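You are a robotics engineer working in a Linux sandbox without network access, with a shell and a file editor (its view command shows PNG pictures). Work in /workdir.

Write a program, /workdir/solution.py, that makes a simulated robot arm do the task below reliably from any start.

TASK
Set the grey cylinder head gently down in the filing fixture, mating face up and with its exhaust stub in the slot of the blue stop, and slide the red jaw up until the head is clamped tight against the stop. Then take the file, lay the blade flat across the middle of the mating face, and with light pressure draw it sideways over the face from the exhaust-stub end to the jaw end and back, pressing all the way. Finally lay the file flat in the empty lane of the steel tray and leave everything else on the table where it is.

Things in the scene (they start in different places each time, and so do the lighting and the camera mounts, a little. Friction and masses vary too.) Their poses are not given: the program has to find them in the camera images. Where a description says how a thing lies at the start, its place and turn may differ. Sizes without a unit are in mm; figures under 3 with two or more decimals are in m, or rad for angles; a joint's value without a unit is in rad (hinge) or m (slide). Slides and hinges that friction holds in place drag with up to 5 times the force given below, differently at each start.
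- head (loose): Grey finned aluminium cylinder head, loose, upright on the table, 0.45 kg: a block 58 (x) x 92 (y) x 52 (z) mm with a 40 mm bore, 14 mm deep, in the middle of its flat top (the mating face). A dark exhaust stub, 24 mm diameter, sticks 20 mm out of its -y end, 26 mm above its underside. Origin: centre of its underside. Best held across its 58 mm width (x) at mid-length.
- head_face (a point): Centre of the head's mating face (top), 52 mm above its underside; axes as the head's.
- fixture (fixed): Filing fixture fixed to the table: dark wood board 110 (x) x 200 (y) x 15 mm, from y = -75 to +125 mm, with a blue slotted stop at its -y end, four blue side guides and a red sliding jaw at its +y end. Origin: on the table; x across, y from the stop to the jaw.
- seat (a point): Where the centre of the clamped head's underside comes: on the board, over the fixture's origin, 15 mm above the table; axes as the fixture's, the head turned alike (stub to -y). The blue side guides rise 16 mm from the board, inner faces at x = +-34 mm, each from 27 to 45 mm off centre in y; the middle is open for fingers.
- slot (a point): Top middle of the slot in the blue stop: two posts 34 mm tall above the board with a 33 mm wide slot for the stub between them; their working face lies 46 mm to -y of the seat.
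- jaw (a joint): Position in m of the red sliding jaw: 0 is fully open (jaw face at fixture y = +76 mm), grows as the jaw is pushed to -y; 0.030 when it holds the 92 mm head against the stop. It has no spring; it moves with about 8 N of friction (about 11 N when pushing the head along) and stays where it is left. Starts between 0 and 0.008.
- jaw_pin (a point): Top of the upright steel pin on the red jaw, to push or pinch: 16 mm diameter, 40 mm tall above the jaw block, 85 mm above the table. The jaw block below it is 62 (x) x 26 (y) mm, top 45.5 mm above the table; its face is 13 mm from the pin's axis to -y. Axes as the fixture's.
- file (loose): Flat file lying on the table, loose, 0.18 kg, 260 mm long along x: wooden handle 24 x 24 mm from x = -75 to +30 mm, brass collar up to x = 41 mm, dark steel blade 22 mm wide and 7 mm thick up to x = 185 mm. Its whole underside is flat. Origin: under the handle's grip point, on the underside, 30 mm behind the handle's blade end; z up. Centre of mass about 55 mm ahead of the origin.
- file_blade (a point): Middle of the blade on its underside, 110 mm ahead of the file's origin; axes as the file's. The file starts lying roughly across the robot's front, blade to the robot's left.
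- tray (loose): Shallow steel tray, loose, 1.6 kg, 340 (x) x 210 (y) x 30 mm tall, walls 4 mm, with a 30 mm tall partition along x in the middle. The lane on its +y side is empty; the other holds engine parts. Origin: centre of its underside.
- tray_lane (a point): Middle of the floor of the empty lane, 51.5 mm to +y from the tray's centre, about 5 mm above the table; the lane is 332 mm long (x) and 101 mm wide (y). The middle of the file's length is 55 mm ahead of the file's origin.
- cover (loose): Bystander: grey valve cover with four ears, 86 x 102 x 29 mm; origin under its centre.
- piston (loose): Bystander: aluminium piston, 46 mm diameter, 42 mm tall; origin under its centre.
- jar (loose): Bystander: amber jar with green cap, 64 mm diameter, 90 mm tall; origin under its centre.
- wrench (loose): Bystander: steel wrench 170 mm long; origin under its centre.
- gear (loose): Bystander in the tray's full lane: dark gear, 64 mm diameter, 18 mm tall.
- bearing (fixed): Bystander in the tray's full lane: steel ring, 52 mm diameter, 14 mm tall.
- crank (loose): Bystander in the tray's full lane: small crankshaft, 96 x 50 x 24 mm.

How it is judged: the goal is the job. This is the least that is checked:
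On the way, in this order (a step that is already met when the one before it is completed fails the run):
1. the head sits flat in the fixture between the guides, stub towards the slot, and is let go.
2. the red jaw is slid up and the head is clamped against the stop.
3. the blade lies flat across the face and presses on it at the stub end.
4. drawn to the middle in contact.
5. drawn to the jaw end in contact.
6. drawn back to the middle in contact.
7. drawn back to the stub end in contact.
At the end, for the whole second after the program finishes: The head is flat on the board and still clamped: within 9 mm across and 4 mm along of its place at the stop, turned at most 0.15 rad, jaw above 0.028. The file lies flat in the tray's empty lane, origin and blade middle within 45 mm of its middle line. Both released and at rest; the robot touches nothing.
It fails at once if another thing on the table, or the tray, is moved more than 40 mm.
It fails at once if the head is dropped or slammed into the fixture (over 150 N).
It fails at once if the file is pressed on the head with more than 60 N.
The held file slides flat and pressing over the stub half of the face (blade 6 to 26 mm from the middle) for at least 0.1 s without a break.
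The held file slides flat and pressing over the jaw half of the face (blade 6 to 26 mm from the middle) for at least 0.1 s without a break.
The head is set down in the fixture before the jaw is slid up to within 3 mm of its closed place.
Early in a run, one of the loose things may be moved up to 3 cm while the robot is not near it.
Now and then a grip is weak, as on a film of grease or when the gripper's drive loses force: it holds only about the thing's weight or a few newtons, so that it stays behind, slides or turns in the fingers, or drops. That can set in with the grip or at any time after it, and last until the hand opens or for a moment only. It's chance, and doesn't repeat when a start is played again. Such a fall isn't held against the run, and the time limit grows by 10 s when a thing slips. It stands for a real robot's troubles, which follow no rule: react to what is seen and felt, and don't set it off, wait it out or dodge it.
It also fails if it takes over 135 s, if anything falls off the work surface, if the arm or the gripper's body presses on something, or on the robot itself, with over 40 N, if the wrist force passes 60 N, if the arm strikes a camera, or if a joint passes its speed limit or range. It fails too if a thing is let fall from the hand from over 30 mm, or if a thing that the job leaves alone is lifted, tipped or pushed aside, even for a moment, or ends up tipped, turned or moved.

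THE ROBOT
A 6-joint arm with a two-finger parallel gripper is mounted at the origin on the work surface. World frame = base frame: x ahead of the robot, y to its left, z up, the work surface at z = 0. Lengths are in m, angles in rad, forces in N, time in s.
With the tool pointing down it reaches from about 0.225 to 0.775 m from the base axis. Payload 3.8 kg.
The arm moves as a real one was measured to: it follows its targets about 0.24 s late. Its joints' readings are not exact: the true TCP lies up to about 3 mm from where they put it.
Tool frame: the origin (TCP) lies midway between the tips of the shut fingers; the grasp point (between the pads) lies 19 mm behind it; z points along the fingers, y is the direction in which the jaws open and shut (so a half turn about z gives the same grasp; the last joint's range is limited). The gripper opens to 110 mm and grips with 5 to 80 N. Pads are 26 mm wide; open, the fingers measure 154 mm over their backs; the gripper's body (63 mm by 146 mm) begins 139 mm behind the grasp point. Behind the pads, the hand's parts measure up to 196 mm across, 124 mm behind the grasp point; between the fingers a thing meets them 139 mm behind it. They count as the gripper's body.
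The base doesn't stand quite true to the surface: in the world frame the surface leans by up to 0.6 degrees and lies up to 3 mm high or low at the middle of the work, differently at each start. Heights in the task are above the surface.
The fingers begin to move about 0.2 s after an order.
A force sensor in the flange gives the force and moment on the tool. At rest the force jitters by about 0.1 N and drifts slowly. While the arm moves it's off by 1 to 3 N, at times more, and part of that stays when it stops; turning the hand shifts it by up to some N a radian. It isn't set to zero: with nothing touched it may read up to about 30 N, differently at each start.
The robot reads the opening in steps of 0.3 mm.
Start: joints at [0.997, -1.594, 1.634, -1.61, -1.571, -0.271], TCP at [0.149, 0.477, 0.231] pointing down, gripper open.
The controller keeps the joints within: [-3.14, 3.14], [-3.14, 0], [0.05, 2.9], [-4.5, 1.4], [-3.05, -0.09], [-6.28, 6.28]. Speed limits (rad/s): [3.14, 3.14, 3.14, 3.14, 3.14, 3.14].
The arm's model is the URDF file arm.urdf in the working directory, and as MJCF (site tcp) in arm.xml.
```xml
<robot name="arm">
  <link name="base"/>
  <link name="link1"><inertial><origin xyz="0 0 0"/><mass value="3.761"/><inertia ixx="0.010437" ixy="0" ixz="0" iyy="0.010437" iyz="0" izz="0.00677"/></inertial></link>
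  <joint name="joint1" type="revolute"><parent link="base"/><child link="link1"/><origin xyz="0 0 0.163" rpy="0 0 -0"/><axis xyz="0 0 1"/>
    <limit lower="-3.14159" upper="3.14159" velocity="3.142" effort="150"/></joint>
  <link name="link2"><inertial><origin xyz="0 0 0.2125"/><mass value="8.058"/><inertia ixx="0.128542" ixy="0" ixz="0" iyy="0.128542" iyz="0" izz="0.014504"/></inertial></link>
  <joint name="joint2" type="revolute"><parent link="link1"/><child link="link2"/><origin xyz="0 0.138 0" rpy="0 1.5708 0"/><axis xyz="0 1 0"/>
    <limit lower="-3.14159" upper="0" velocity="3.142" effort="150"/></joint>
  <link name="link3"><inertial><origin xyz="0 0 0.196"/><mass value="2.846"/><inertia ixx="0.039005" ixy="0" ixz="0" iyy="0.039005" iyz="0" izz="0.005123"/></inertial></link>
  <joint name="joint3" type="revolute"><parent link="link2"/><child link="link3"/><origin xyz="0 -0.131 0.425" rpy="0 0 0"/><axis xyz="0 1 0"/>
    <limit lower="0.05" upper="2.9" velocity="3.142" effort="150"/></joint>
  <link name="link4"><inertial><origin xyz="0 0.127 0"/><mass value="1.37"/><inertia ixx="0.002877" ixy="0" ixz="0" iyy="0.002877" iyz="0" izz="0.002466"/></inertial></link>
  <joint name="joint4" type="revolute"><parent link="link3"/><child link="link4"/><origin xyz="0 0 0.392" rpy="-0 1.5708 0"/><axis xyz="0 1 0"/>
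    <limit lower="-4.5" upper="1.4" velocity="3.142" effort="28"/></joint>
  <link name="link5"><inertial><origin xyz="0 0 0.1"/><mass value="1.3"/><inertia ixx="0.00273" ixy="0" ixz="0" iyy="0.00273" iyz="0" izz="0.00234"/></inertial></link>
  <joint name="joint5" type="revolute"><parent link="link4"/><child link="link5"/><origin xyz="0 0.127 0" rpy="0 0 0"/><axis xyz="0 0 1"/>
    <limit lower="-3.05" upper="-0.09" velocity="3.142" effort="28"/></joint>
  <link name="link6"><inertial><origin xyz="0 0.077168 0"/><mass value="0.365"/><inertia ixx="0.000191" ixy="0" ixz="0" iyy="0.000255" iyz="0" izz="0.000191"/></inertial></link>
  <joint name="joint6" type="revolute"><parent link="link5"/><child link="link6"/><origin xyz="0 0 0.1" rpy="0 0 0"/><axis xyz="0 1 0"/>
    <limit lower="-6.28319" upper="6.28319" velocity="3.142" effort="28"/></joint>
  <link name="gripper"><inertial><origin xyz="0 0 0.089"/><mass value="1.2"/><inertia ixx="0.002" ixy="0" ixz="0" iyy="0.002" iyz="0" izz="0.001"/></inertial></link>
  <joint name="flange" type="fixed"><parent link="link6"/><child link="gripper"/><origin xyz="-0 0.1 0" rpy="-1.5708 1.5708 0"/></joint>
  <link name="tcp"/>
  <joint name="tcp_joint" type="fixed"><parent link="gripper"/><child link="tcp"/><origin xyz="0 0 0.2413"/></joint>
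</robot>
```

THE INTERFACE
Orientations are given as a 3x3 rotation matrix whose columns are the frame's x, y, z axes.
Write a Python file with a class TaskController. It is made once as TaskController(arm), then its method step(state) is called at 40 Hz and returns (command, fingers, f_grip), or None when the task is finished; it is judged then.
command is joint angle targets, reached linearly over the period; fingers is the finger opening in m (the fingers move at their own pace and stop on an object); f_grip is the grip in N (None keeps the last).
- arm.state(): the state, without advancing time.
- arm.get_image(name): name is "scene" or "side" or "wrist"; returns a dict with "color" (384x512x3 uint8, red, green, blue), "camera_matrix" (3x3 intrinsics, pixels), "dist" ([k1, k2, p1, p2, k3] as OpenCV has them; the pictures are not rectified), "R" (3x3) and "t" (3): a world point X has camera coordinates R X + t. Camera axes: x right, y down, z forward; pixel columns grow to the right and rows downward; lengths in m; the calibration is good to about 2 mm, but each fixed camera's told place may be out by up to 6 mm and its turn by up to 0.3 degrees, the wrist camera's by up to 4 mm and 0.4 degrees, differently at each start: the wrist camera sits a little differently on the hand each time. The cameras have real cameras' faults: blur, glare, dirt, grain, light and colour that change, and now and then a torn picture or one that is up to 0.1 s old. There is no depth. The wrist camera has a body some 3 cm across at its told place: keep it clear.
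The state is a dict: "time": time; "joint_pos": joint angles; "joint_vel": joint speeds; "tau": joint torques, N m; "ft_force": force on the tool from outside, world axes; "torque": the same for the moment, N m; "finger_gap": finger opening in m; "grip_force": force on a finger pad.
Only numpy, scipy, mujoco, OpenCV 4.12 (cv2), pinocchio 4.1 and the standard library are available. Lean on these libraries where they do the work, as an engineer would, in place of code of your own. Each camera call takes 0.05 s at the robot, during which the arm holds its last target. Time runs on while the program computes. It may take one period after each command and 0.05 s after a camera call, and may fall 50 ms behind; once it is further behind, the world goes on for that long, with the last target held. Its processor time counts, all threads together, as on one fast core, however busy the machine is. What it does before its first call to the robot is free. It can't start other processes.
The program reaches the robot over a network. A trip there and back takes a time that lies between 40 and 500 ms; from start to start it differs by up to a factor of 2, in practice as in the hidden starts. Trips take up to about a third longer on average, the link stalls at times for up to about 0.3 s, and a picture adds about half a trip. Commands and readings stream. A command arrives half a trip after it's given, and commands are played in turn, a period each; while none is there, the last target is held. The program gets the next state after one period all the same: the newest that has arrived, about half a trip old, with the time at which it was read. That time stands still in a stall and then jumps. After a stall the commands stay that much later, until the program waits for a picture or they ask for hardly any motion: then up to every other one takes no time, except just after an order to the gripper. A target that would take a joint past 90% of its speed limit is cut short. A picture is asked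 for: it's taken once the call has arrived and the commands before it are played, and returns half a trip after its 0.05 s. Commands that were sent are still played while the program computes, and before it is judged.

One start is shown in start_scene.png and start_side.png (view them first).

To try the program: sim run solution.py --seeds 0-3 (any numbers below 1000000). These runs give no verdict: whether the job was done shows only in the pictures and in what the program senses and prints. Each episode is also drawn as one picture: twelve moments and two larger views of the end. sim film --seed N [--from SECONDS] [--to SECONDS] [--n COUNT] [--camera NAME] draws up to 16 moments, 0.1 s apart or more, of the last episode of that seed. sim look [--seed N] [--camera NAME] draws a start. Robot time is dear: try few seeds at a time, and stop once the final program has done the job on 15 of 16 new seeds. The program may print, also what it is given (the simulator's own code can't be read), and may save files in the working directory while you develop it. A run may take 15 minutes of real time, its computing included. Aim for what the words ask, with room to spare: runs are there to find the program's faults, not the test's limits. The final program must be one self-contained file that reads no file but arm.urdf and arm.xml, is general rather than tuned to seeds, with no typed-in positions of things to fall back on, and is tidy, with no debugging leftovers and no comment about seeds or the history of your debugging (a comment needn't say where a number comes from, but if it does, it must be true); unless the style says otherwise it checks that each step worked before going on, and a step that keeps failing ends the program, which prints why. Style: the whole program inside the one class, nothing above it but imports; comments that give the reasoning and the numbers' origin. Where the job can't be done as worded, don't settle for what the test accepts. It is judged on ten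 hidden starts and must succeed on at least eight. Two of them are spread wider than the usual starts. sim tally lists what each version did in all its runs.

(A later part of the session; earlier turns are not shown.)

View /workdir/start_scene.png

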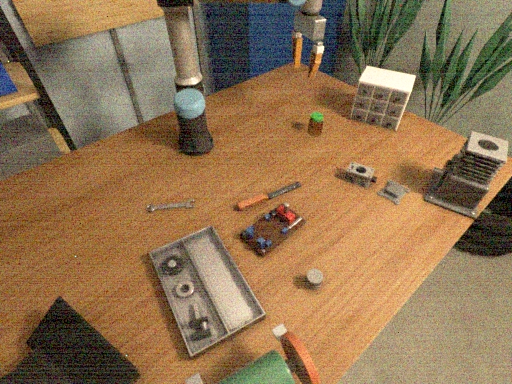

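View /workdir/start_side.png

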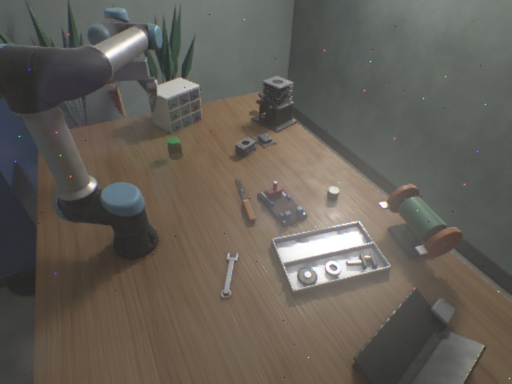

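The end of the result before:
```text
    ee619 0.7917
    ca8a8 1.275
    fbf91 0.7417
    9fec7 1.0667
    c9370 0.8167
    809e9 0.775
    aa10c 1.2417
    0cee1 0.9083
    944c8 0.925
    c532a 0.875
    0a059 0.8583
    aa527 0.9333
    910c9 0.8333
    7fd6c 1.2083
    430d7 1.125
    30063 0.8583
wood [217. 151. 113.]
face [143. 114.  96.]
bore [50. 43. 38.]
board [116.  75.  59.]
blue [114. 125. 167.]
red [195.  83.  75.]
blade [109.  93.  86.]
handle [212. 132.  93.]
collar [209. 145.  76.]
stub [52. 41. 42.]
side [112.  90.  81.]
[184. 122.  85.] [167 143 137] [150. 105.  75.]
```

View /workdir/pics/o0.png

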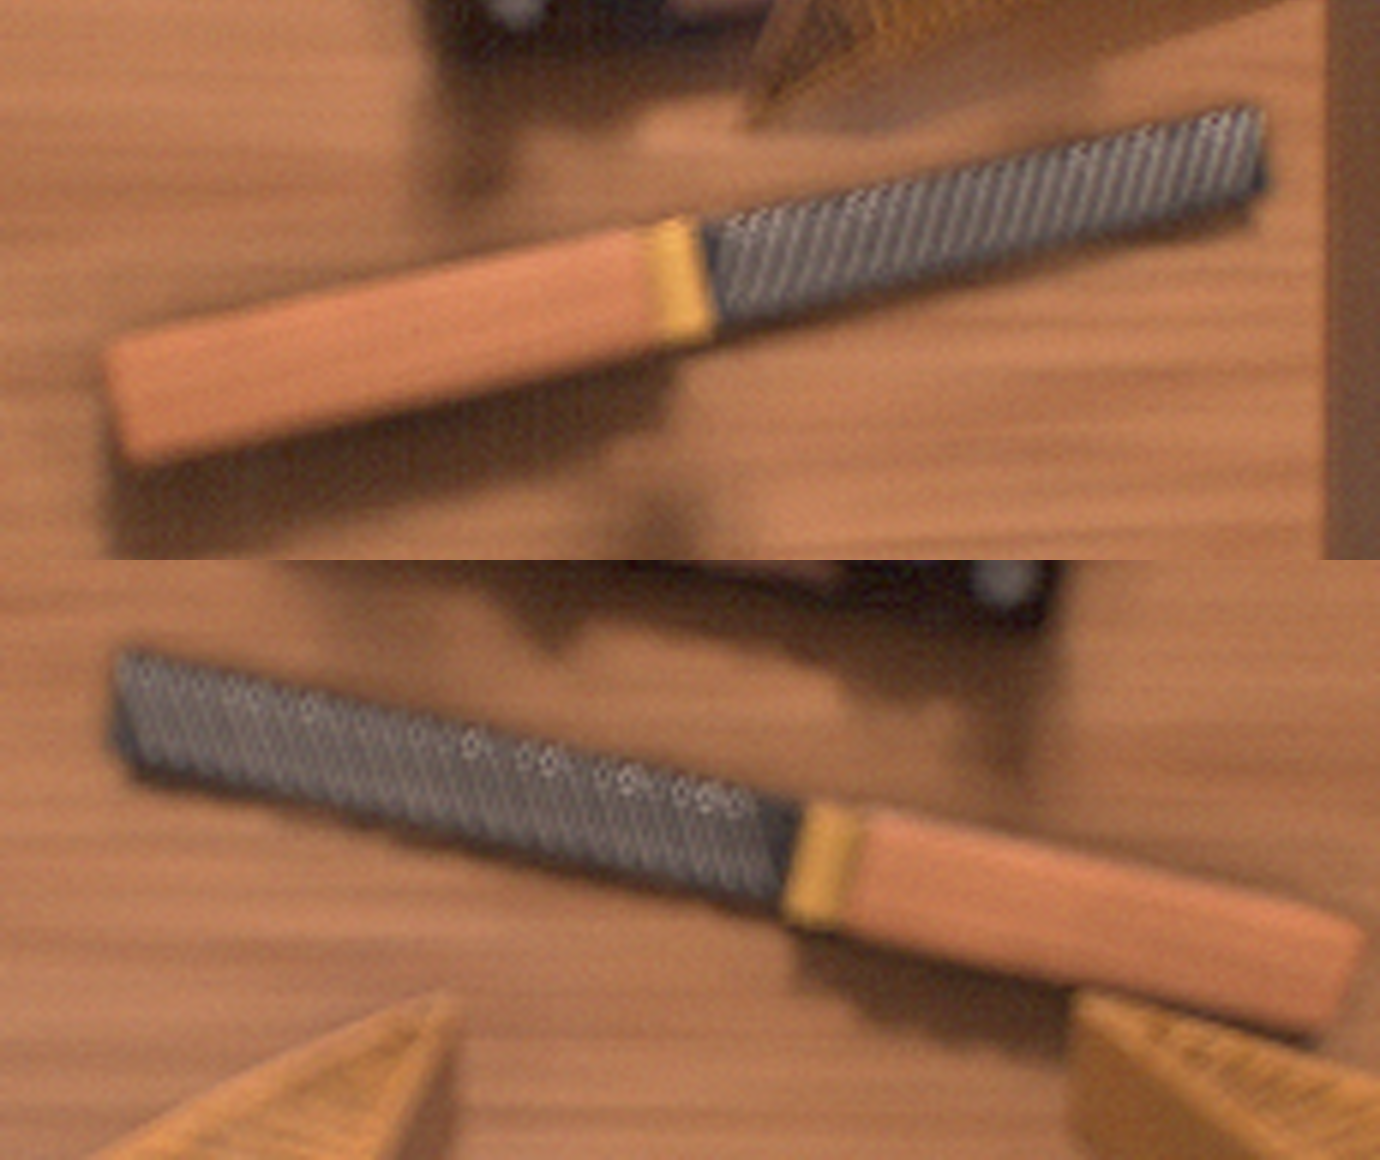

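```bash
cd /workdir; mkdir -p parts; cat > parts/30_vision.py <<'E'
    # ------------------------------------------------------------------ shapes

    # Colours as the wrist camera shows them beside a table of colour WOOD. They only have to be
    # near: the fit estimates every face's colour afresh in each picture.
    WOOD = np.array([184., 122., 85.])
    COLOURS = {"alu": (168, 145, 135), "black": (50, 42, 40), "hole": (75, 62, 58),
               "board": (112, 72, 58), "blue": (88, 108, 160), "red": (195, 75, 70),
               "rail": (205, 188, 178), "pin": (205, 188, 178), "blade": (105, 90, 85),
               "brass": (215, 155, 68), "handle": (205, 128, 90), "floor": (165, 145, 137),
               "rim": (185, 168, 160), "parts": (118, 104, 98)}

    def _make_shapes(self):
        """Each thing as upright prisms, in mm. Sizes are the task's, except the guides' width, the
        posts' outline, the rails, the marks on the head's face and the patch that stands for the
        tray's engine parts, which were read off rectified wrist pictures."""
        def box(x0, x1, y0, y1, z0, z1, colour):
            (x0, x1), (y0, y1) = sorted((x0, x1)), sorted((y0, y1))
            return np.array([(x0, y0), (x1, y0), (x1, y1), (x0, y1)], float), z0, z1, colour

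        def disc(x, y, r, z0, z1, colour):
            a = np.linspace(0, 2 * np.pi, 16, endpoint=False)
            return np.c_[x + r * np.cos(a), y + r * np.sin(a)], z0, z1, colour

        head = [box(-29, 29, -46, 46, 0, 52, "alu"), box(-11, 11, -66, -46, 18, 34, "black"),
                disc(0, 0, 20, 52, 52, "black"), box(-11, 11, 29.5, 34.5, 52, 52, "hole")]
        fixture = [box(-55, 55, -75, 125, 0, 15, "board"), box(-31, 31, 76, 102, 15, 45.5, "red"),
                   disc(0, 89, 8, 45.5, 85, "pin")]
        tray = [box(-170, 170, -105, 105, 0, 5, "floor"), box(-166, 166, -2, 2, 5, 30, "rim"),
                box(-135, 135, -76, -27, 5, 5, "parts")]
        for s in (-1, 1):
            head += [disc(21 * s, y, 3.7, 52, 52, "hole") for y in (-37.5, 37.5)]
            fixture += [box(34 * s, 46 * s, y, y + 18, 15, 31, "blue") for y in (-45, 27)]
            fixture += [box(16.5 * s, 39 * s, -66, -46, 15, 49, "blue"),
                        box(32 * s, 41 * s, 56, 120, 15, 23, "rail")]
            tray += [box(-170, 170, 101 * s, 105 * s, 5, 30, "rim"),
                     box(166 * s, 170 * s, -101, 101, 5, 30, "rim")]
        file = [box(-75, 30, -12, 12, 0, 24, "handle"), box(30, 41, -12, 12, 0, 24, "brass"),
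                box(41, 185, -11, 11, 0, 7, "blade")]
        # The last number is the height at which most of a thing's pattern lies.
        return {"head": self._mesh(head, 0.052), "fixture": self._mesh(fixture, 0.033),
                "file": self._mesh(file, 0.008), "tray": self._mesh(tray, 0.015)}

    def _mesh(self, prisms, key_height):
        """Cut the prisms into layers. Seen from above, a higher layer always hides a lower one, so
        painting the faces in this order needs no depth buffer."""
        faces, labels = [], {}
        levels = sorted({z for p in prisms for z in p[1:3]})
        for low, high in zip(levels, levels[1:]):
            for outline, z0, z1, colour in prisms:
                if z0 <= low and high <= z1:
                    for a, b in zip(outline, np.roll(outline, -1, 0)):
                        normal = np.array([b[1] - a[1], a[0] - b[0], 0])
                        side = round(np.arctan2(normal[1], normal[0]) / (np.pi / 2)) % 4
                        faces.append((np.array([(*a, low), (*b, low), (*b, high), (*a, high)]),
                                      normal, (colour, side)))
            faces += [(np.c_[outline, np.full(len(outline), high)], (0, 0, 1), (colour, "top"))
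                      for outline, _, z1, colour in prisms if z1 == high]
        label = [labels.setdefault(key, len(labels) + 1) for _, _, key in faces]
        sizes = [len(f[0]) for f in faces]
        on_jaw = [key[0] in ("red", "pin") for _, _, key in faces]
        palette = [np.multiply(self.COLOURS[c], 1 if side == "top" else 0.65) for c, side in labels]
        return {"points": np.vstack([f[0] for f in faces]) / 1000, "start": np.cumsum([0] + sizes),
                "normal": np.array([f[1] for f in faces], float), "label": label,
                "height": [f[0][:, 2].mean() for f in faces], "on_jaw": np.repeat(on_jaw, sizes),
                "jaw_label": np.array([False] + [c in ("red", "pin") for c, _ in labels]),
                "palette": np.float32([self.WOOD] + palette), "key_height": key_height}

    # ------------------------------------------------------------------ vision

    def _make_view(self, image, gap=None):
        """An undistorted, white-balanced picture with its projection and its usable pixels.
        gap is the finger opening, given for the wrist camera only."""
        K, R, t = image["camera_matrix"], image["R"], image["t"]
        rgb, valid = image["color"], np.ones(image["color"].shape[:2], np.uint8)
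        if gap is None:
            rgb = cv2.undistort(cv2.medianBlur(rgb, 3), K, np.asarray(image["dist"]))
        else:
            # The hand's outline in the wrist picture, in pixels and with a margin: its body, then
            # each finger from tip to root. The nearer root moves further with the opening.
            valid[285:] = 0
            for s in (-1, 1):
                tip, root = 277 + s * 460 * gap, 295 + s * 1010 * gap
                finger = [(tip - 6 * s, 196), (tip + 10 * s, 196), (root + 85 * s, 250),
                          (root + 135 * s, 255), (root + 150 * s, 290), (root - 20 * s, 290),
                          (tip - 6 * s, 228)]
                cv2.fillPoly(valid, [np.int32(finger)], 0)
            t = t - self.camera_shift
        view = {"P": K @ np.c_[R, t], "eye": -R.T @ t, "valid": valid, "rgb": np.float32(rgb)}
        table, seen = self._top_view(view, self.SEARCH_AREA, 0, 0.01)
        table = table[seen]
        warmth = table[:, 0] - table[:, 2]
        view["rgb"] *= self.WOOD / np.median(table[warmth > 0.6 * np.percentile(warmth, 75)], 0)
        return view

    @staticmethod
    def _project(P, points):
        h = points @ P[:, :3].T + P[:, 3]
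        return h[:, :2] / h[:, 2:]

    @staticmethod
    def _top_view(view, area, z, pixel):
        """The picture as it falls on the level z within area (x0, x1, y0, y1); columns run along x."""
        x0, x1, y0, y1 = area
        H = view["P"] @ np.array([[pixel, 0, x0], [0, pixel, y0], [0, 0, z], [0, 0, 1]])
        size = round((x1 - x0) / pixel) + 1, round((y1 - y0) / pixel) + 1
        rgb, valid = (cv2.warpPerspective(view[k], H, size, flags=cv2.INTER_LINEAR | cv2.WARP_INVERSE_MAP)
                      for k in ("rgb", "valid"))
        return rgb, valid > 0

    def _paint(self, shape, P, eye, size, jaw=0.0):
        """Face labels and heights (mm) of a shape; P and eye are in the shape's frame."""
        points = shape["points"] - np.outer(shape["on_jaw"], (0, jaw, 0))
        corners = np.int32(np.round(16 * self._project(P, points)))
        start = shape["start"]
        label, height = np.zeros((2, size[1], size[0]), np.uint8)
        for i in np.flatnonzero(np.sum(shape["normal"] * (eye - points[start[:-1]]), 1) > 0):
            face = corners[start[i]:start[i + 1]]
            cv2.fillConvexPoly(label, face, shape["label"][i], shift=4)
            cv2.fillConvexPoly(height, face, shape["height"][i], shift=4)
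        return label, height

    def _features(self, rgb):
        """Brightness, blueness and redness against the table's. Logarithms keep shadows out of the
        last two, and brightness counts half because shadows do change it."""
        mix = np.float32([[0.17, 0.17, 0.17], [-1, 0, 1], [1, -1.4, 0.4]])
        return cv2.transform(np.log(np.float32((rgb + 15) / (self.WOOD + 15))), mix)

    def _search(self, name, views, area, z, yaws, pixel, count=1):
        """Rough poses of a thing standing at level z with its middle in area, best first: its
        picture from above, turned to each yaw, is slid over the views' mean top view."""
        shape = self.shapes[name]
        low, high = shape["points"].min(0), shape["points"].max(0)
        middle = np.r_[(low + high)[:2] / 2, 0]
        half = int((np.hypot(*(high - low)[:2]) / 2 + 0.015) / pixel)
        padded = np.add(area, half * pixel * np.array([-1, 1, -1, 1]))
        tops = [self._top_view(v, padded, z + shape["key_height"], pixel) for v in views]
        total = sum(self._features(cv2.GaussianBlur(rgb, (0, 0), 0.6)) * seen[..., None] for rgb, seen in tops)
        top = np.float32(total / np.maximum(sum(seen.astype(int) for _, seen in tops), 1)[..., None])

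        n, fine = 2 * half + 1, 3 / pixel
        P = np.array([[fine, 0, 0, 0], [0, fine, 0, 0], [0, 0, 0, 1.]])
        P[:2, 3] = 3 * half + 1 - fine * middle[:2]
        label, _ = self._paint(shape, P, np.array([*middle[:2], 1e3]), (3 * n, 3 * n))
        pattern = cv2.resize(self._features(shape["palette"][label]), (n, n), interpolation=cv2.INTER_AREA)
        pattern = cv2.GaussianBlur(pattern, (0, 0), 0.8)
        # A 12 mm rim of bare table belongs to the pattern.
        rim = cv2.distanceTransform(np.uint8(label == 0), cv2.DIST_L2, 3) < 0.012 * fine
        mask = np.float32(rim[1::3, 1::3])
        energy = np.sum(top * top, 2)
        scores = []
        for yaw in yaws:
            turn = cv2.getRotationMatrix2D((half, half), -np.degrees(yaw), 1)
            t, m = cv2.warpAffine(pattern, turn, (n, n)), cv2.warpAffine(mask, turn, (n, n))
            # Correlation about the table's colour, which is zero here; the floor in the divisor
            # keeps faint grain from scoring.
            own = np.sum(t * t * m[..., None])
            match = cv2.matchTemplate(top, t * m[..., None], cv2.TM_CCORR)
            scores.append(match / np.sqrt(own * (cv2.matchTemplate(energy, m, cv2.TM_CCORR) + 0.1 * own)))
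        scores, found, r = np.array(scores), [], int(0.05 / pixel)
        for _ in range(count):
            k, row, col = np.unravel_index(scores.argmax(), scores.shape)
            pose = self._pose(area[0] + col * pixel, area[2] + row * pixel, z, yaws[k])
            found.append((pose @ self._pose(*-middle), scores[k, row, col]))
            scores[:, max(row - r, 0):row + r, max(col - r, 0):col + r] = -1
        return found

    def _fit(self, name, view, pose, spread, jaw=0.0, hide=(), blurs=(3, 3, 2, 2, 2, 1, 1, 1, 1, 1)):
        """Refine a pose by painting the thing and matching the painting to the picture (Gauss-Newton,
        from coarse to fine). spread is how far the given pose may be out: shifts along and turns
        about the thing's own axes, then the jaw. hide lists (name, pose) of things in front of it.
        Returns the pose, the jaw's position and a likeness between -1 and 1."""
        shape, S = self.shapes[name], 3  # painted S times finer, for smooth edges
        outline = self._project(view["P"] @ pose, shape["points"])
        x0, y0 = np.maximum(outline.min(0) - 16, 0).astype(int)
        x1, y1 = np.minimum(outline.max(0) + 16, view["valid"].shape[::-1]).astype(int)
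        valid = view["valid"].copy()
        for other, at in hide:
            hull = cv2.convexHull(np.int32(self._project(view["P"] @ at, self.shapes[other]["points"])))
            cv2.fillConvexPoly(valid, hull, 0)
            cv2.polylines(valid, [hull], True, 0, 5)
        if min(x1 - x0, y1 - y0) < 20 or not valid[y0:y1, x0:x1].any():
            return pose, jaw, 0.0
        rgb, valid = view["rgb"][y0:y1, x0:x1], np.float32(valid[y0:y1, x0:x1])
        size = x1 - x0, y1 - y0
        crop = np.array([[1, 0, -x0], [0, 1, -y0], [0, 0, 1.]]) @ view["P"]
        zoom = np.array([[S, 0, (S - 1) / 2], [0, S, (S - 1) / 2], [0, 0, 1]])
        colour_axes = np.float32([[0.25, 0.25, 0.25], [-0.7, 0, 0.7], [0.5, -1, 0.5]])
        palette, moved, prior = shape["palette"].copy(), np.zeros(7), np.diag(np.power(spread, -2.0))

        def blur(a, sigma):
            return cv2.GaussianBlur(a, (0, 0), sigma)

        def local_mean(a, weight, sigma):
            return blur(a * weight[..., None], sigma) / (blur(weight, sigma)[..., None] + 1e-6)

        def grow(a, r):
            return cv2.dilate(a, np.ones((2 * r + 1, 2 * r + 1), np.uint8))

        def painting(colours):
            # The lens blurs light, which is about the square of the pixel values.
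            light = np.float32(colours ** 2)
            light[0] = 0
            light = cv2.resize(light.take(fine, 0), size, interpolation=cv2.INTER_AREA)
            return np.sqrt(blur(light + (1 - cover[..., None]) * behind ** 2, 0.9))

        for sigma in blurs:
            P, eye = crop @ pose, (np.linalg.inv(pose) @ np.r_[view["eye"], 1])[:3]
            fine, height = self._paint(shape, zoom @ P, eye, (S * size[0], S * size[1]), jaw)
            label, height = fine[1::S, 1::S], np.ascontiguousarray(height[1::S, 1::S])
            cover = cv2.resize(np.float32(fine > 0), size, interpolation=cv2.INTER_AREA)
            inside = np.uint8(label > 0)
            # What lies behind the thing is continued inwards from just outside its outline.
            behind = local_mean(rgb, (1 - grow(inside, sigma + 1)) * valid + 1e-4, sigma + 2)
            if sigma < 3:
                error, count = rgb - painting(palette), np.bincount(label.ravel(), valid.ravel(), len(palette))
                for c in range(3):
                    palette[:, c] += np.bincount(label.ravel(), (error[..., c] * valid).ravel(), len(palette)) / (count + 10)
                palette = np.maximum(palette, 5)
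            model = painting(palette)
            # Only detail counts: broad differences are shadow and glare.
            error = cv2.transform(rgb - model, colour_axes)
            error = local_mean(error, valid, 0.7 * sigma) - local_mean(error, valid, 3 * sigma + 1)
            model = blur(cv2.transform(model, colour_axes), 0.7 * sigma)
            rows, cols = np.nonzero(grow(inside, sigma + 1) * valid)
            if len(rows) < 100:
                return pose, jaw, 0.0
            slope = np.stack([cv2.Sobel(model, -1, *d, scale=1 / 8)[rows, cols] for d in ((1, 0), (0, 1))], 2)
            error = error[rows, cols]

            # How each pixel's point of the thing would move in the picture with the seven unknowns.
            pixels = np.c_[cols, rows, np.ones(len(rows))]
            ray = pixels @ np.linalg.inv(P[:, :3]).T
            depth = (grow(height, sigma)[rows, cols] / 1000 - eye[2]) / ray[:, 2]
            point = eye + depth[:, None] * ray
            shift = (P[:2, :3] - pixels[:, :2, None] * P[2, :3]) / depth[:, None, None]
            on_jaw = grow(np.uint8(shape["jaw_label"][label]), sigma + 1)[rows, cols]
            flow = np.dstack([shift, np.cross(point[:, None], shift), -shift[:, :, 1] * on_jaw[:, None]])
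            J = (-slope @ flow).reshape(-1, 7)
            # Cauchy weights. Neighbouring errors are far from independent, hence the large divisor.
            weight = np.repeat(1 / (1 + np.sum(error ** 2, 1) / 10 ** 2), 3) / (15 * sigma) ** 2
            step = np.linalg.solve(J.T * weight @ J + prior, J.T @ (weight * error.ravel()) - prior @ moved)
            moved += step
            pose, jaw = pose @ self._twist(step[:3], step[3:6]), jaw + step[6]

        a, b = (cv2.transform(local_mean(im, valid, 1) - local_mean(im, valid, 6), colour_axes)[rows, cols]
                for im in (rgb, painting(shape["palette"])))
        return pose, jaw, float(np.sum(a * b) / np.sqrt(np.sum(a * a) * np.sum(b * b) + 1e-9))

    @staticmethod
    def _twist(shift, turn):
        T = np.eye(4)
        T[:3, :3], T[:3, 3] = Rotation.from_rotvec(turn).as_matrix(), shift
        return T

    def _pose(self, x=0.0, y=0.0, z=0.0, yaw=0.0):
        return self._twist((x, y, z), (0, 0, yaw))

    @staticmethod
    def _yaw(pose):
        return np.arctan2(pose[1, 0], pose[0, 0])
E
cat > dev/vt.py <<'E'
import numpy as np, cv2, pickle, time, glob
from scipy.spatial.transform import Rotation
cv2.setNumThreads(1)
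exec("class V:\n    SEARCH_AREA=(0.15,0.82,-0.62,0.62)\n"+open('parts/30_vision.py').read())
v=V(); v.camera_shift=np.zeros(3); v.shapes=v._make_shapes()
np.set_printoptions(precision=1,suppress=True,linewidth=200)
def draw(view,items,k=2):
    o=cv2.resize(np.clip(view['rgb']*(0.6+0.4*view['valid'][...,None]),0,255).astype('u1'),None,fx=k,fy=k,interpolation=cv2.INTER_CUBIC)
    Z=np.array([[k,0,(k-1)/2],[0,k,(k-1)/2],[0,0,1]])
    for n,p,j in items:
        l,_=v._paint(v.shapes[n],Z@view['P']@p,(np.linalg.inv(p)@np.r_[view['eye'],1])[:3],o.shape[1::-1],j)
        e=(l!=np.roll(l,1,0))|(l!=np.roll(l,1,1)); o[e]=o[e]//2+np.uint8([0,127,0])
    return o[...,::-1]
def fmt(p): return np.r_[p[:3,3]*1e3,np.degrees(Rotation.from_matrix(p[:3,:3]).as_euler('xyz'))]
E
cat > dev/t1.py <<'E'
from vt import *
out=[]
for f in sorted(glob.glob('data/fx_*.pkl')):
    d=pickle.load(open(f,'rb')); t=time.process_time()
    vs=[v._make_view(d[c]) for c in d]; it=[]; s=''
    for n,px,ny in [('fixture',.005,36),('head',.004,12),('file',.005,36),('tray',.01,36)]:
        r=v._search(n,vs,v.SEARCH_AREA,0,np.arange(ny)*(np.pi if n=='head' else 2*np.pi)/ny,px,2); it.append((n,r[0][0],0)); s+=f' {n} {r[0][1]:.2f}/{r[1][1]:.2f}'
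    print(f,s,time.process_time()-t)
    out.append(draw(vs[0],it,1)[60:384,60:480])
cv2.imwrite('pics/o1.png',np.vstack([np.hstack(out[4*i:4*i+4]) for i in range(4)]))
E
python dev/t1.py
```

View /workdir/pics/o1.png

```text
data/fx_0a059.pkl  fixture 0.80/0.60 head 0.85/0.79 file 0.83/0.80 tray 0.93/0.86 0.783499101
data/fx_0cee1.pkl  fixture 0.83/0.62 head 0.87/0.79 file 0.86/0.85 tray 0.93/0.89 0.746593487
data/fx_30063.pkl  fixture 0.82/0.63 head 0.84/0.80 file 0.83/0.80 tray 0.91/0.85 0.7380488830000003
data/fx_430d7.pkl  fixture 0.79/0.61 head 0.82/0.79 file 0.82/0.80 tray 0.92/0.87 0.7512111589999999
data/fx_7fd6c.pkl  fixture 0.72/0.61 head 0.79/0.75 file 0.82/0.81 tray 0.87/0.84 0.741836835
data/fx_809e9.pkl  fixture 0.75/0.60 head 0.84/0.79 file 0.83/0.80 tray 0.92/0.87 0.7361794129999994
data/fx_910c9.pkl  fixture 0.77/0.60 head 0.83/0.77 file 0.83/0.82 tray 0.91/0.84 0.7330139310000003
data/fx_944c8.pkl  fixture 0.76/0.60 head 0.84/0.79 file 0.79/0.79 tray 0.94/0.87 0.7348415710000005
data/fx_9fec7.pkl  fixture 0.79/0.62 head 0.84/0.78 file 0.85/0.85 tray 0.92/0.88 0.7204929670000002
data/fx_aa10c.pkl  fixture 0.80/0.62 head 0.81/0.78 file 0.82/0.80 tray 0.91/0.86 0.7287308989999994
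data/fx_aa527.pkl  fixture 0.79/0.62 head 0.84/0.78 file 0.84/0.83 tray 0.93/0.88 0.7218486969999987
data/fx_c532a.pkl  fixture 0.76/0.61 head 0.87/0.78 file 0.90/0.90 tray 0.92/0.85 0.736028923000001
data/fx_c9370.pkl  fixture 0.68/0.60 head 0.81/0.77 file 0.84/0.82 tray 0.92/0.87 0.72756489
data/fx_ca8a8.pkl  fixture 0.78/0.61 head 0.83/0.79 file 0.79/0.79 tray 0.91/0.84 0.7239722979999996
data/fx_ee619.pkl  fixture 0.76/0.60 head 0.83/0.78 file 0.83/0.80 tray 0.92/0.86 0.7346736919999994
data/fx_fbf91.pkl  fixture 0.71/0.59 head 0.84/0.78 file 0.88/0.86 tray 0.87/0.84 0.7363998729999999
```

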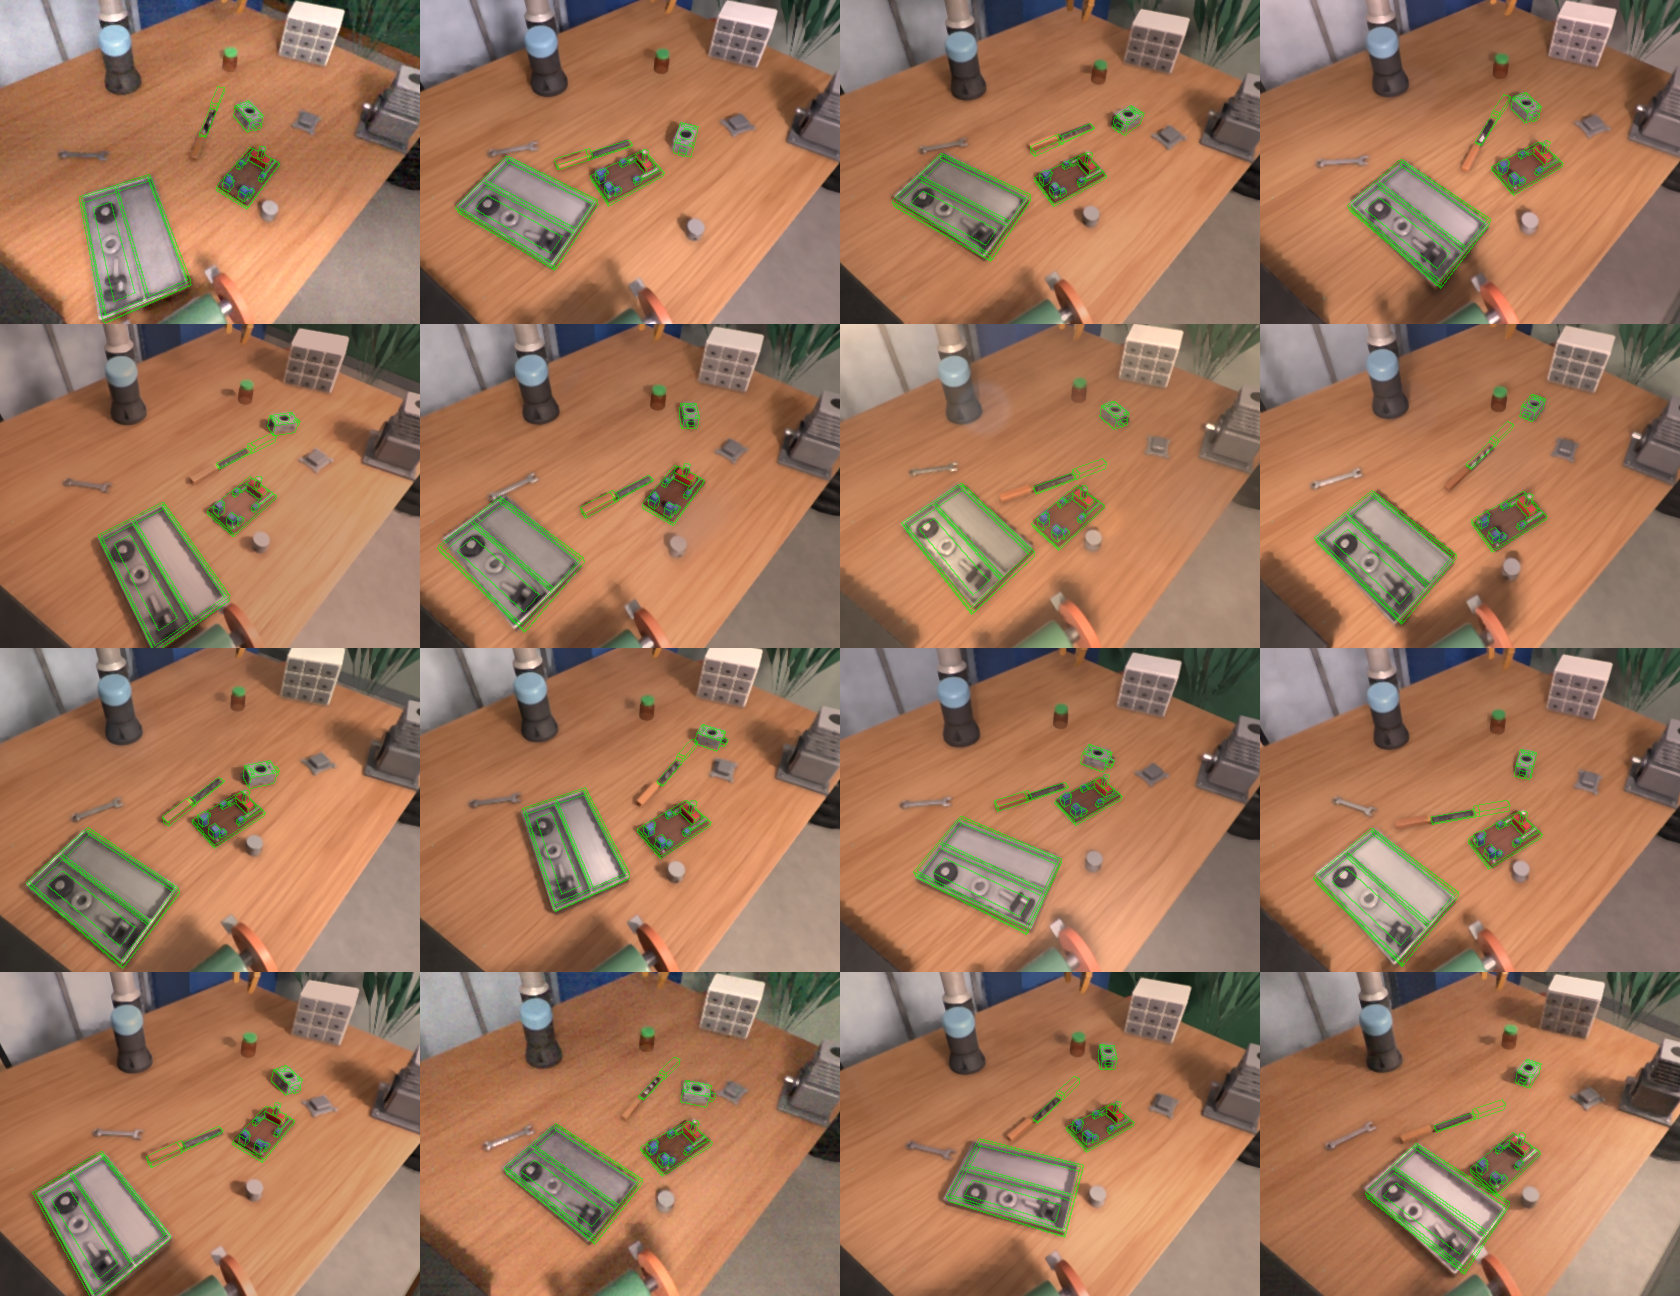

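```bash
cd /workdir; cat > dev/t2.py <<'E'
from vt import *
SP=[.01,.01,.004,.01,.01,.2,1e-6]
for f in sorted(glob.glob('data/fx_*.pkl')):
    d=pickle.load(open(f,'rb')); 
    vs=[v._make_view(d[c]) for c in d]; it=[]; s=''
    for n,px,yaws in [('head',.004,np.arange(12)*np.pi/12),('file',.005,np.arange(19)*np.pi/18)]:
        r=v._search(n,vs,v.SEARCH_AREA,0,yaws,px,4); t=time.process_time()
        s+=f' {n} '+' '.join(f'{sc:.2f}:{np.mean([v._fit(n,w,p,SP,blurs=(2,2,1,1))[2] for w in vs]):.2f}' for p,sc in r)+f' {time.process_time()-t:.2f}s'
    print(f,s)
ims,log=pickle.load(open('data/p1.pkl','rb'))
out=[]
C={'fixture':((.67,.035),[0,1,3,5,6,7],.004),'head':((.63,.25),[0,1,3,5,6,8,9,10],.002),'file':((.55,0),[0,1,3,4,5,7],.003),'tray':((.45,-.41),[1,2],.008)}
its={i:[] for i in range(12)}
for n,(c,ii,px) in C.items():
  for i in ii:
    w=v._make_view(ims[i],.11); t=time.process_time()
    p,sc=v._search(n,[w],(c[0]-.05,c[0]+.05,c[1]-.05,c[1]+.05),0,np.arange(36)*np.pi/18,px)[0]; t1=time.process_time()
    sp=list(SP); sp[6]=.01 if n=='fixture' else 1e-6
    p2,j,l=v._fit(n,w,p,sp,.004*(n=='fixture')); t2=time.process_time()
    mid=v._pose(.055 if n=='file' else 0)
    l2=v._fit(n,w,p2@mid@v._pose(yaw=np.pi)@np.linalg.inv(mid),sp)[2]
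    print(n,i,fmt(p)[[0,1,5]],f'{sc:.2f}',fmt(p2),f'jaw {j*1e3:.1f} like {l:.2f} flip {l2:.2f}  {t1-t:.2f} {t2-t1:.2f}')
    its[i].append((n,p2,j))
o=[draw(v._make_view(ims[i],.11 if i<11 else 0),its[i])[:620] for i in (2,3,4,7,9,11)]
cv2.imwrite('pics/o1.png',np.vstack([np.hstack(o[2*i:2*i+2]) for i in range(3)]))
E
python dev/t2.py
```

View /workdir/pics/o1.png

```text
data/fx_0a059.pkl  head 0.85:0.81 0.79:0.30 0.78:0.24 0.77:0.32 0.07s file 0.80:0.50 0.79:0.43 0.78:0.61 0.78:0.68 0.09s
data/fx_0cee1.pkl  head 0.87:0.78 0.79:0.22 0.78:0.37 0.78:0.18 0.07s file 0.86:0.68 0.81:0.41 0.79:0.48 0.78:0.56 0.08s
data/fx_30063.pkl  head 0.84:0.90 0.80:0.31 0.79:0.33 0.78:0.37 0.06s file 0.83:0.87 0.80:0.52 0.78:0.69 0.77:0.66 0.07s
data/fx_430d7.pkl  head 0.82:0.80 0.79:0.26 0.77:0.35 0.77:0.14 0.06s file 0.80:0.73 0.78:0.64 0.77:0.46 0.77:0.62 0.07s
data/fx_7fd6c.pkl  head 0.79:0.78 0.75:0.14 0.73:0.32 0.72:0.30 0.06s file 0.81:0.89 0.78:0.50 0.75:0.52 0.75:0.45 0.07s
data/fx_809e9.pkl  head 0.84:0.88 0.79:0.30 0.78:0.15 0.77:0.39 0.08s file 0.83:0.69 0.80:0.47 0.79:0.58 0.77:0.60 0.08s
data/fx_910c9.pkl  head 0.83:0.91 0.77:0.30 0.77:0.36 0.75:0.24 0.07s file 0.82:0.66 0.80:0.48 0.79:0.48 0.77:0.54 0.08s
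data/fx_944c8.pkl  head 0.84:0.79 0.79:0.23 0.79:0.22 0.78:0.19 0.08s file 0.79:0.37 0.78:0.53 0.77:0.46 0.76:0.61 0.08s
data/fx_9fec7.pkl  head 0.84:0.83 0.78:0.18 0.77:0.12 0.77:0.25 0.07s file 0.85:0.87 0.81:0.51 0.78:0.63 0.76:0.55 0.08s
data/fx_aa10c.pkl  head 0.81:0.88 0.78:0.28 0.77:0.27 0.77:0.34 0.06s file 0.80:0.80 0.79:0.59 0.78:0.22 0.78:0.79 0.08s
data/fx_aa527.pkl  head 0.84:0.84 0.78:0.28 0.77:0.15 0.76:0.25 0.07s file 0.84:0.78 0.78:0.33 0.78:0.63 0.78:0.65 0.08s
data/fx_c532a.pkl  head 0.87:0.90 0.78:0.21 0.78:0.34 0.75:0.23 0.07s file 0.90:0.88 0.79:0.55 0.78:0.69 0.77:0.56 0.07s
data/fx_c9370.pkl  head 0.81:0.69 0.77:0.06 0.75:0.23 0.73:0.20 0.08s file 0.84:0.87 0.77:0.43 0.76:0.49 0.76:0.75 0.09s
data/fx_ca8a8.pkl  head 0.83:0.82 0.79:0.29 0.78:0.37 0.78:0.26 0.06s file 0.79:0.48 0.78:0.51 0.77:0.54 0.77:0.55 0.10s
data/fx_ee619.pkl  head 0.83:0.87 0.78:0.30 0.78:0.47 0.78:0.37 0.06s file 0.80:0.76 0.79:0.58 0.78:0.54 0.77:0.53 0.08s
data/fx_fbf91.pkl  head 0.84:0.84 0.78:0.19 0.76:0.32 0.76:0.27 0.06s file 0.86:0.80 0.76:0.51 0.75:0.39 0.74:0.51 0.07s
fixture 0 [667.7   0.4 -10. ] 0.82 [669.7   3.1   3.4   0.4  -0.1 -11.7] jaw 6.8 like 0.82 flip 0.36  0.08 0.07
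fixture 1 [675.7   0.4 -10. ] 0.82 [673.4  -0.1   6.3  -0.3  -0.2 -12. ] jaw 6.2 like 0.81 flip 0.30  0.08 0.07
fixture 3 [671.7   0.4 -10. ] 0.82 [671.9   1.9   2.9   0.4   0.1 -11.6] jaw 6.4 like 0.75 flip 0.30  0.08 0.49
fixture 5 [671.7   0.4 -10. ] 0.85 [671.8   2.2   3.8  -0.1   0.1 -11.8] jaw 6.9 like 0.82 flip 0.36  0.08 0.12
fixture 6 [671.7   4.4 -10. ] 0.84 [672.2   4.2   3.5   0.6  -0.5 -12.2] jaw 6.8 like 0.87 flip 0.44  0.08 0.11
fixture 7 [675.7   0.4 -10. ] 0.84 [675.3   2.7   3.    0.6   0.3 -11.6] jaw 6.1 like 0.86 flip 0.37  0.08 0.11
head 0 [631.4 213.4 -70. ] 0.90 [632.  213.5   4.6   0.2  -0.2 -69.3] jaw 0.0 like 0.95 flip 0.78  0.13 0.03
head 1 [647.4 229.4 -70. ] 0.84 [646.7 230.    0.6   0.1   0.4 -69.3] jaw 0.0 like 0.90 flip 0.77  0.13 0.05
head 3 [645.4 231.4 -70. ] 0.85 [643.6 228.3   4.2   0.3   0.7 -69.3] jaw 0.0 like 0.88 flip 0.71  0.13 0.10
head 5 [643.4 229.4 -70. ] 0.86 [643.9 228.9   3.5   0.5   0.5 -69.4] jaw 0.0 like 0.93 flip 0.74  0.13 0.07
head 6 [643.4 233.4 -70. ] 0.82 [643.2 231.4   2.8   0.8   0.8 -69.6] jaw 0.0 like 0.93 flip 0.71  0.12 0.05
head 8 [645.4 227.4 -70. ] 0.84 [643.4 228.    6.4  -0.3   1.  -69.4] jaw 0.0 like 0.89 flip 0.73  0.12 0.06
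head 9 [639.4 227.4 -70. ] 0.91 [640.3 227.4   5.4  -0.4  -0.4 -69.4] jaw 0.0 like 0.96 flip 0.78  0.12 0.05
head 10 [638.7 233.  -60. ] 0.80 [641.8 230.7   6.9  -0.1  -0.5 -69.2] jaw 0.0 like 0.88 flip 0.85  0.12 0.05
file 0 [550.4 -56.2  80. ] 0.84 [549.5 -51.4   0.1   0.2  -0.5  78.6] jaw 0.0 like 0.89 flip -0.20  0.12 0.03
file 1 [556.4 -50.2  80. ] 0.87 [553.4 -53.6   4.8   0.9  -0.6  78.7] jaw 0.0 like 0.87 flip -0.24  0.12 0.03
file 3 [553.4 -53.2  80. ] 0.88 [550.8 -50.4   1.4   1.6  -0.7  78.3] jaw 0.0 like 0.78 flip -0.16  0.12 0.07
file 4 [556.4 -47.2  80. ] 0.83 [551.  -46.7  -4.4   3.   -1.3  77.8] jaw 0.0 like 0.83 flip -0.13  0.13 0.07
file 5 [553.4 -53.2  80. ] 0.89 [551.3 -50.5   2.8   1.5  -0.4  78.5] jaw 0.0 like 0.84 flip -0.21  0.13 0.06
file 7 [559.4 -41.2  80. ] 0.84 [555.4 -49.7  27.4   0.4  -1.4  77.1] jaw 0.0 like 0.70 flip -0.10  0.12 0.05
tray 1 [ 464. -412.   10.] 0.72 [ 460.6 -409.1   -1.1    1.6    0.3   13.5] jaw 0.0 like 0.59 flip 0.57  0.06 0.12
tray 2 [ 472. -404.   10.] 0.89 [ 467.3 -406.8    5.6    1.6    1.5   13.1] jaw 0.0 like 0.22 flip 0.55  0.06 0.95
```

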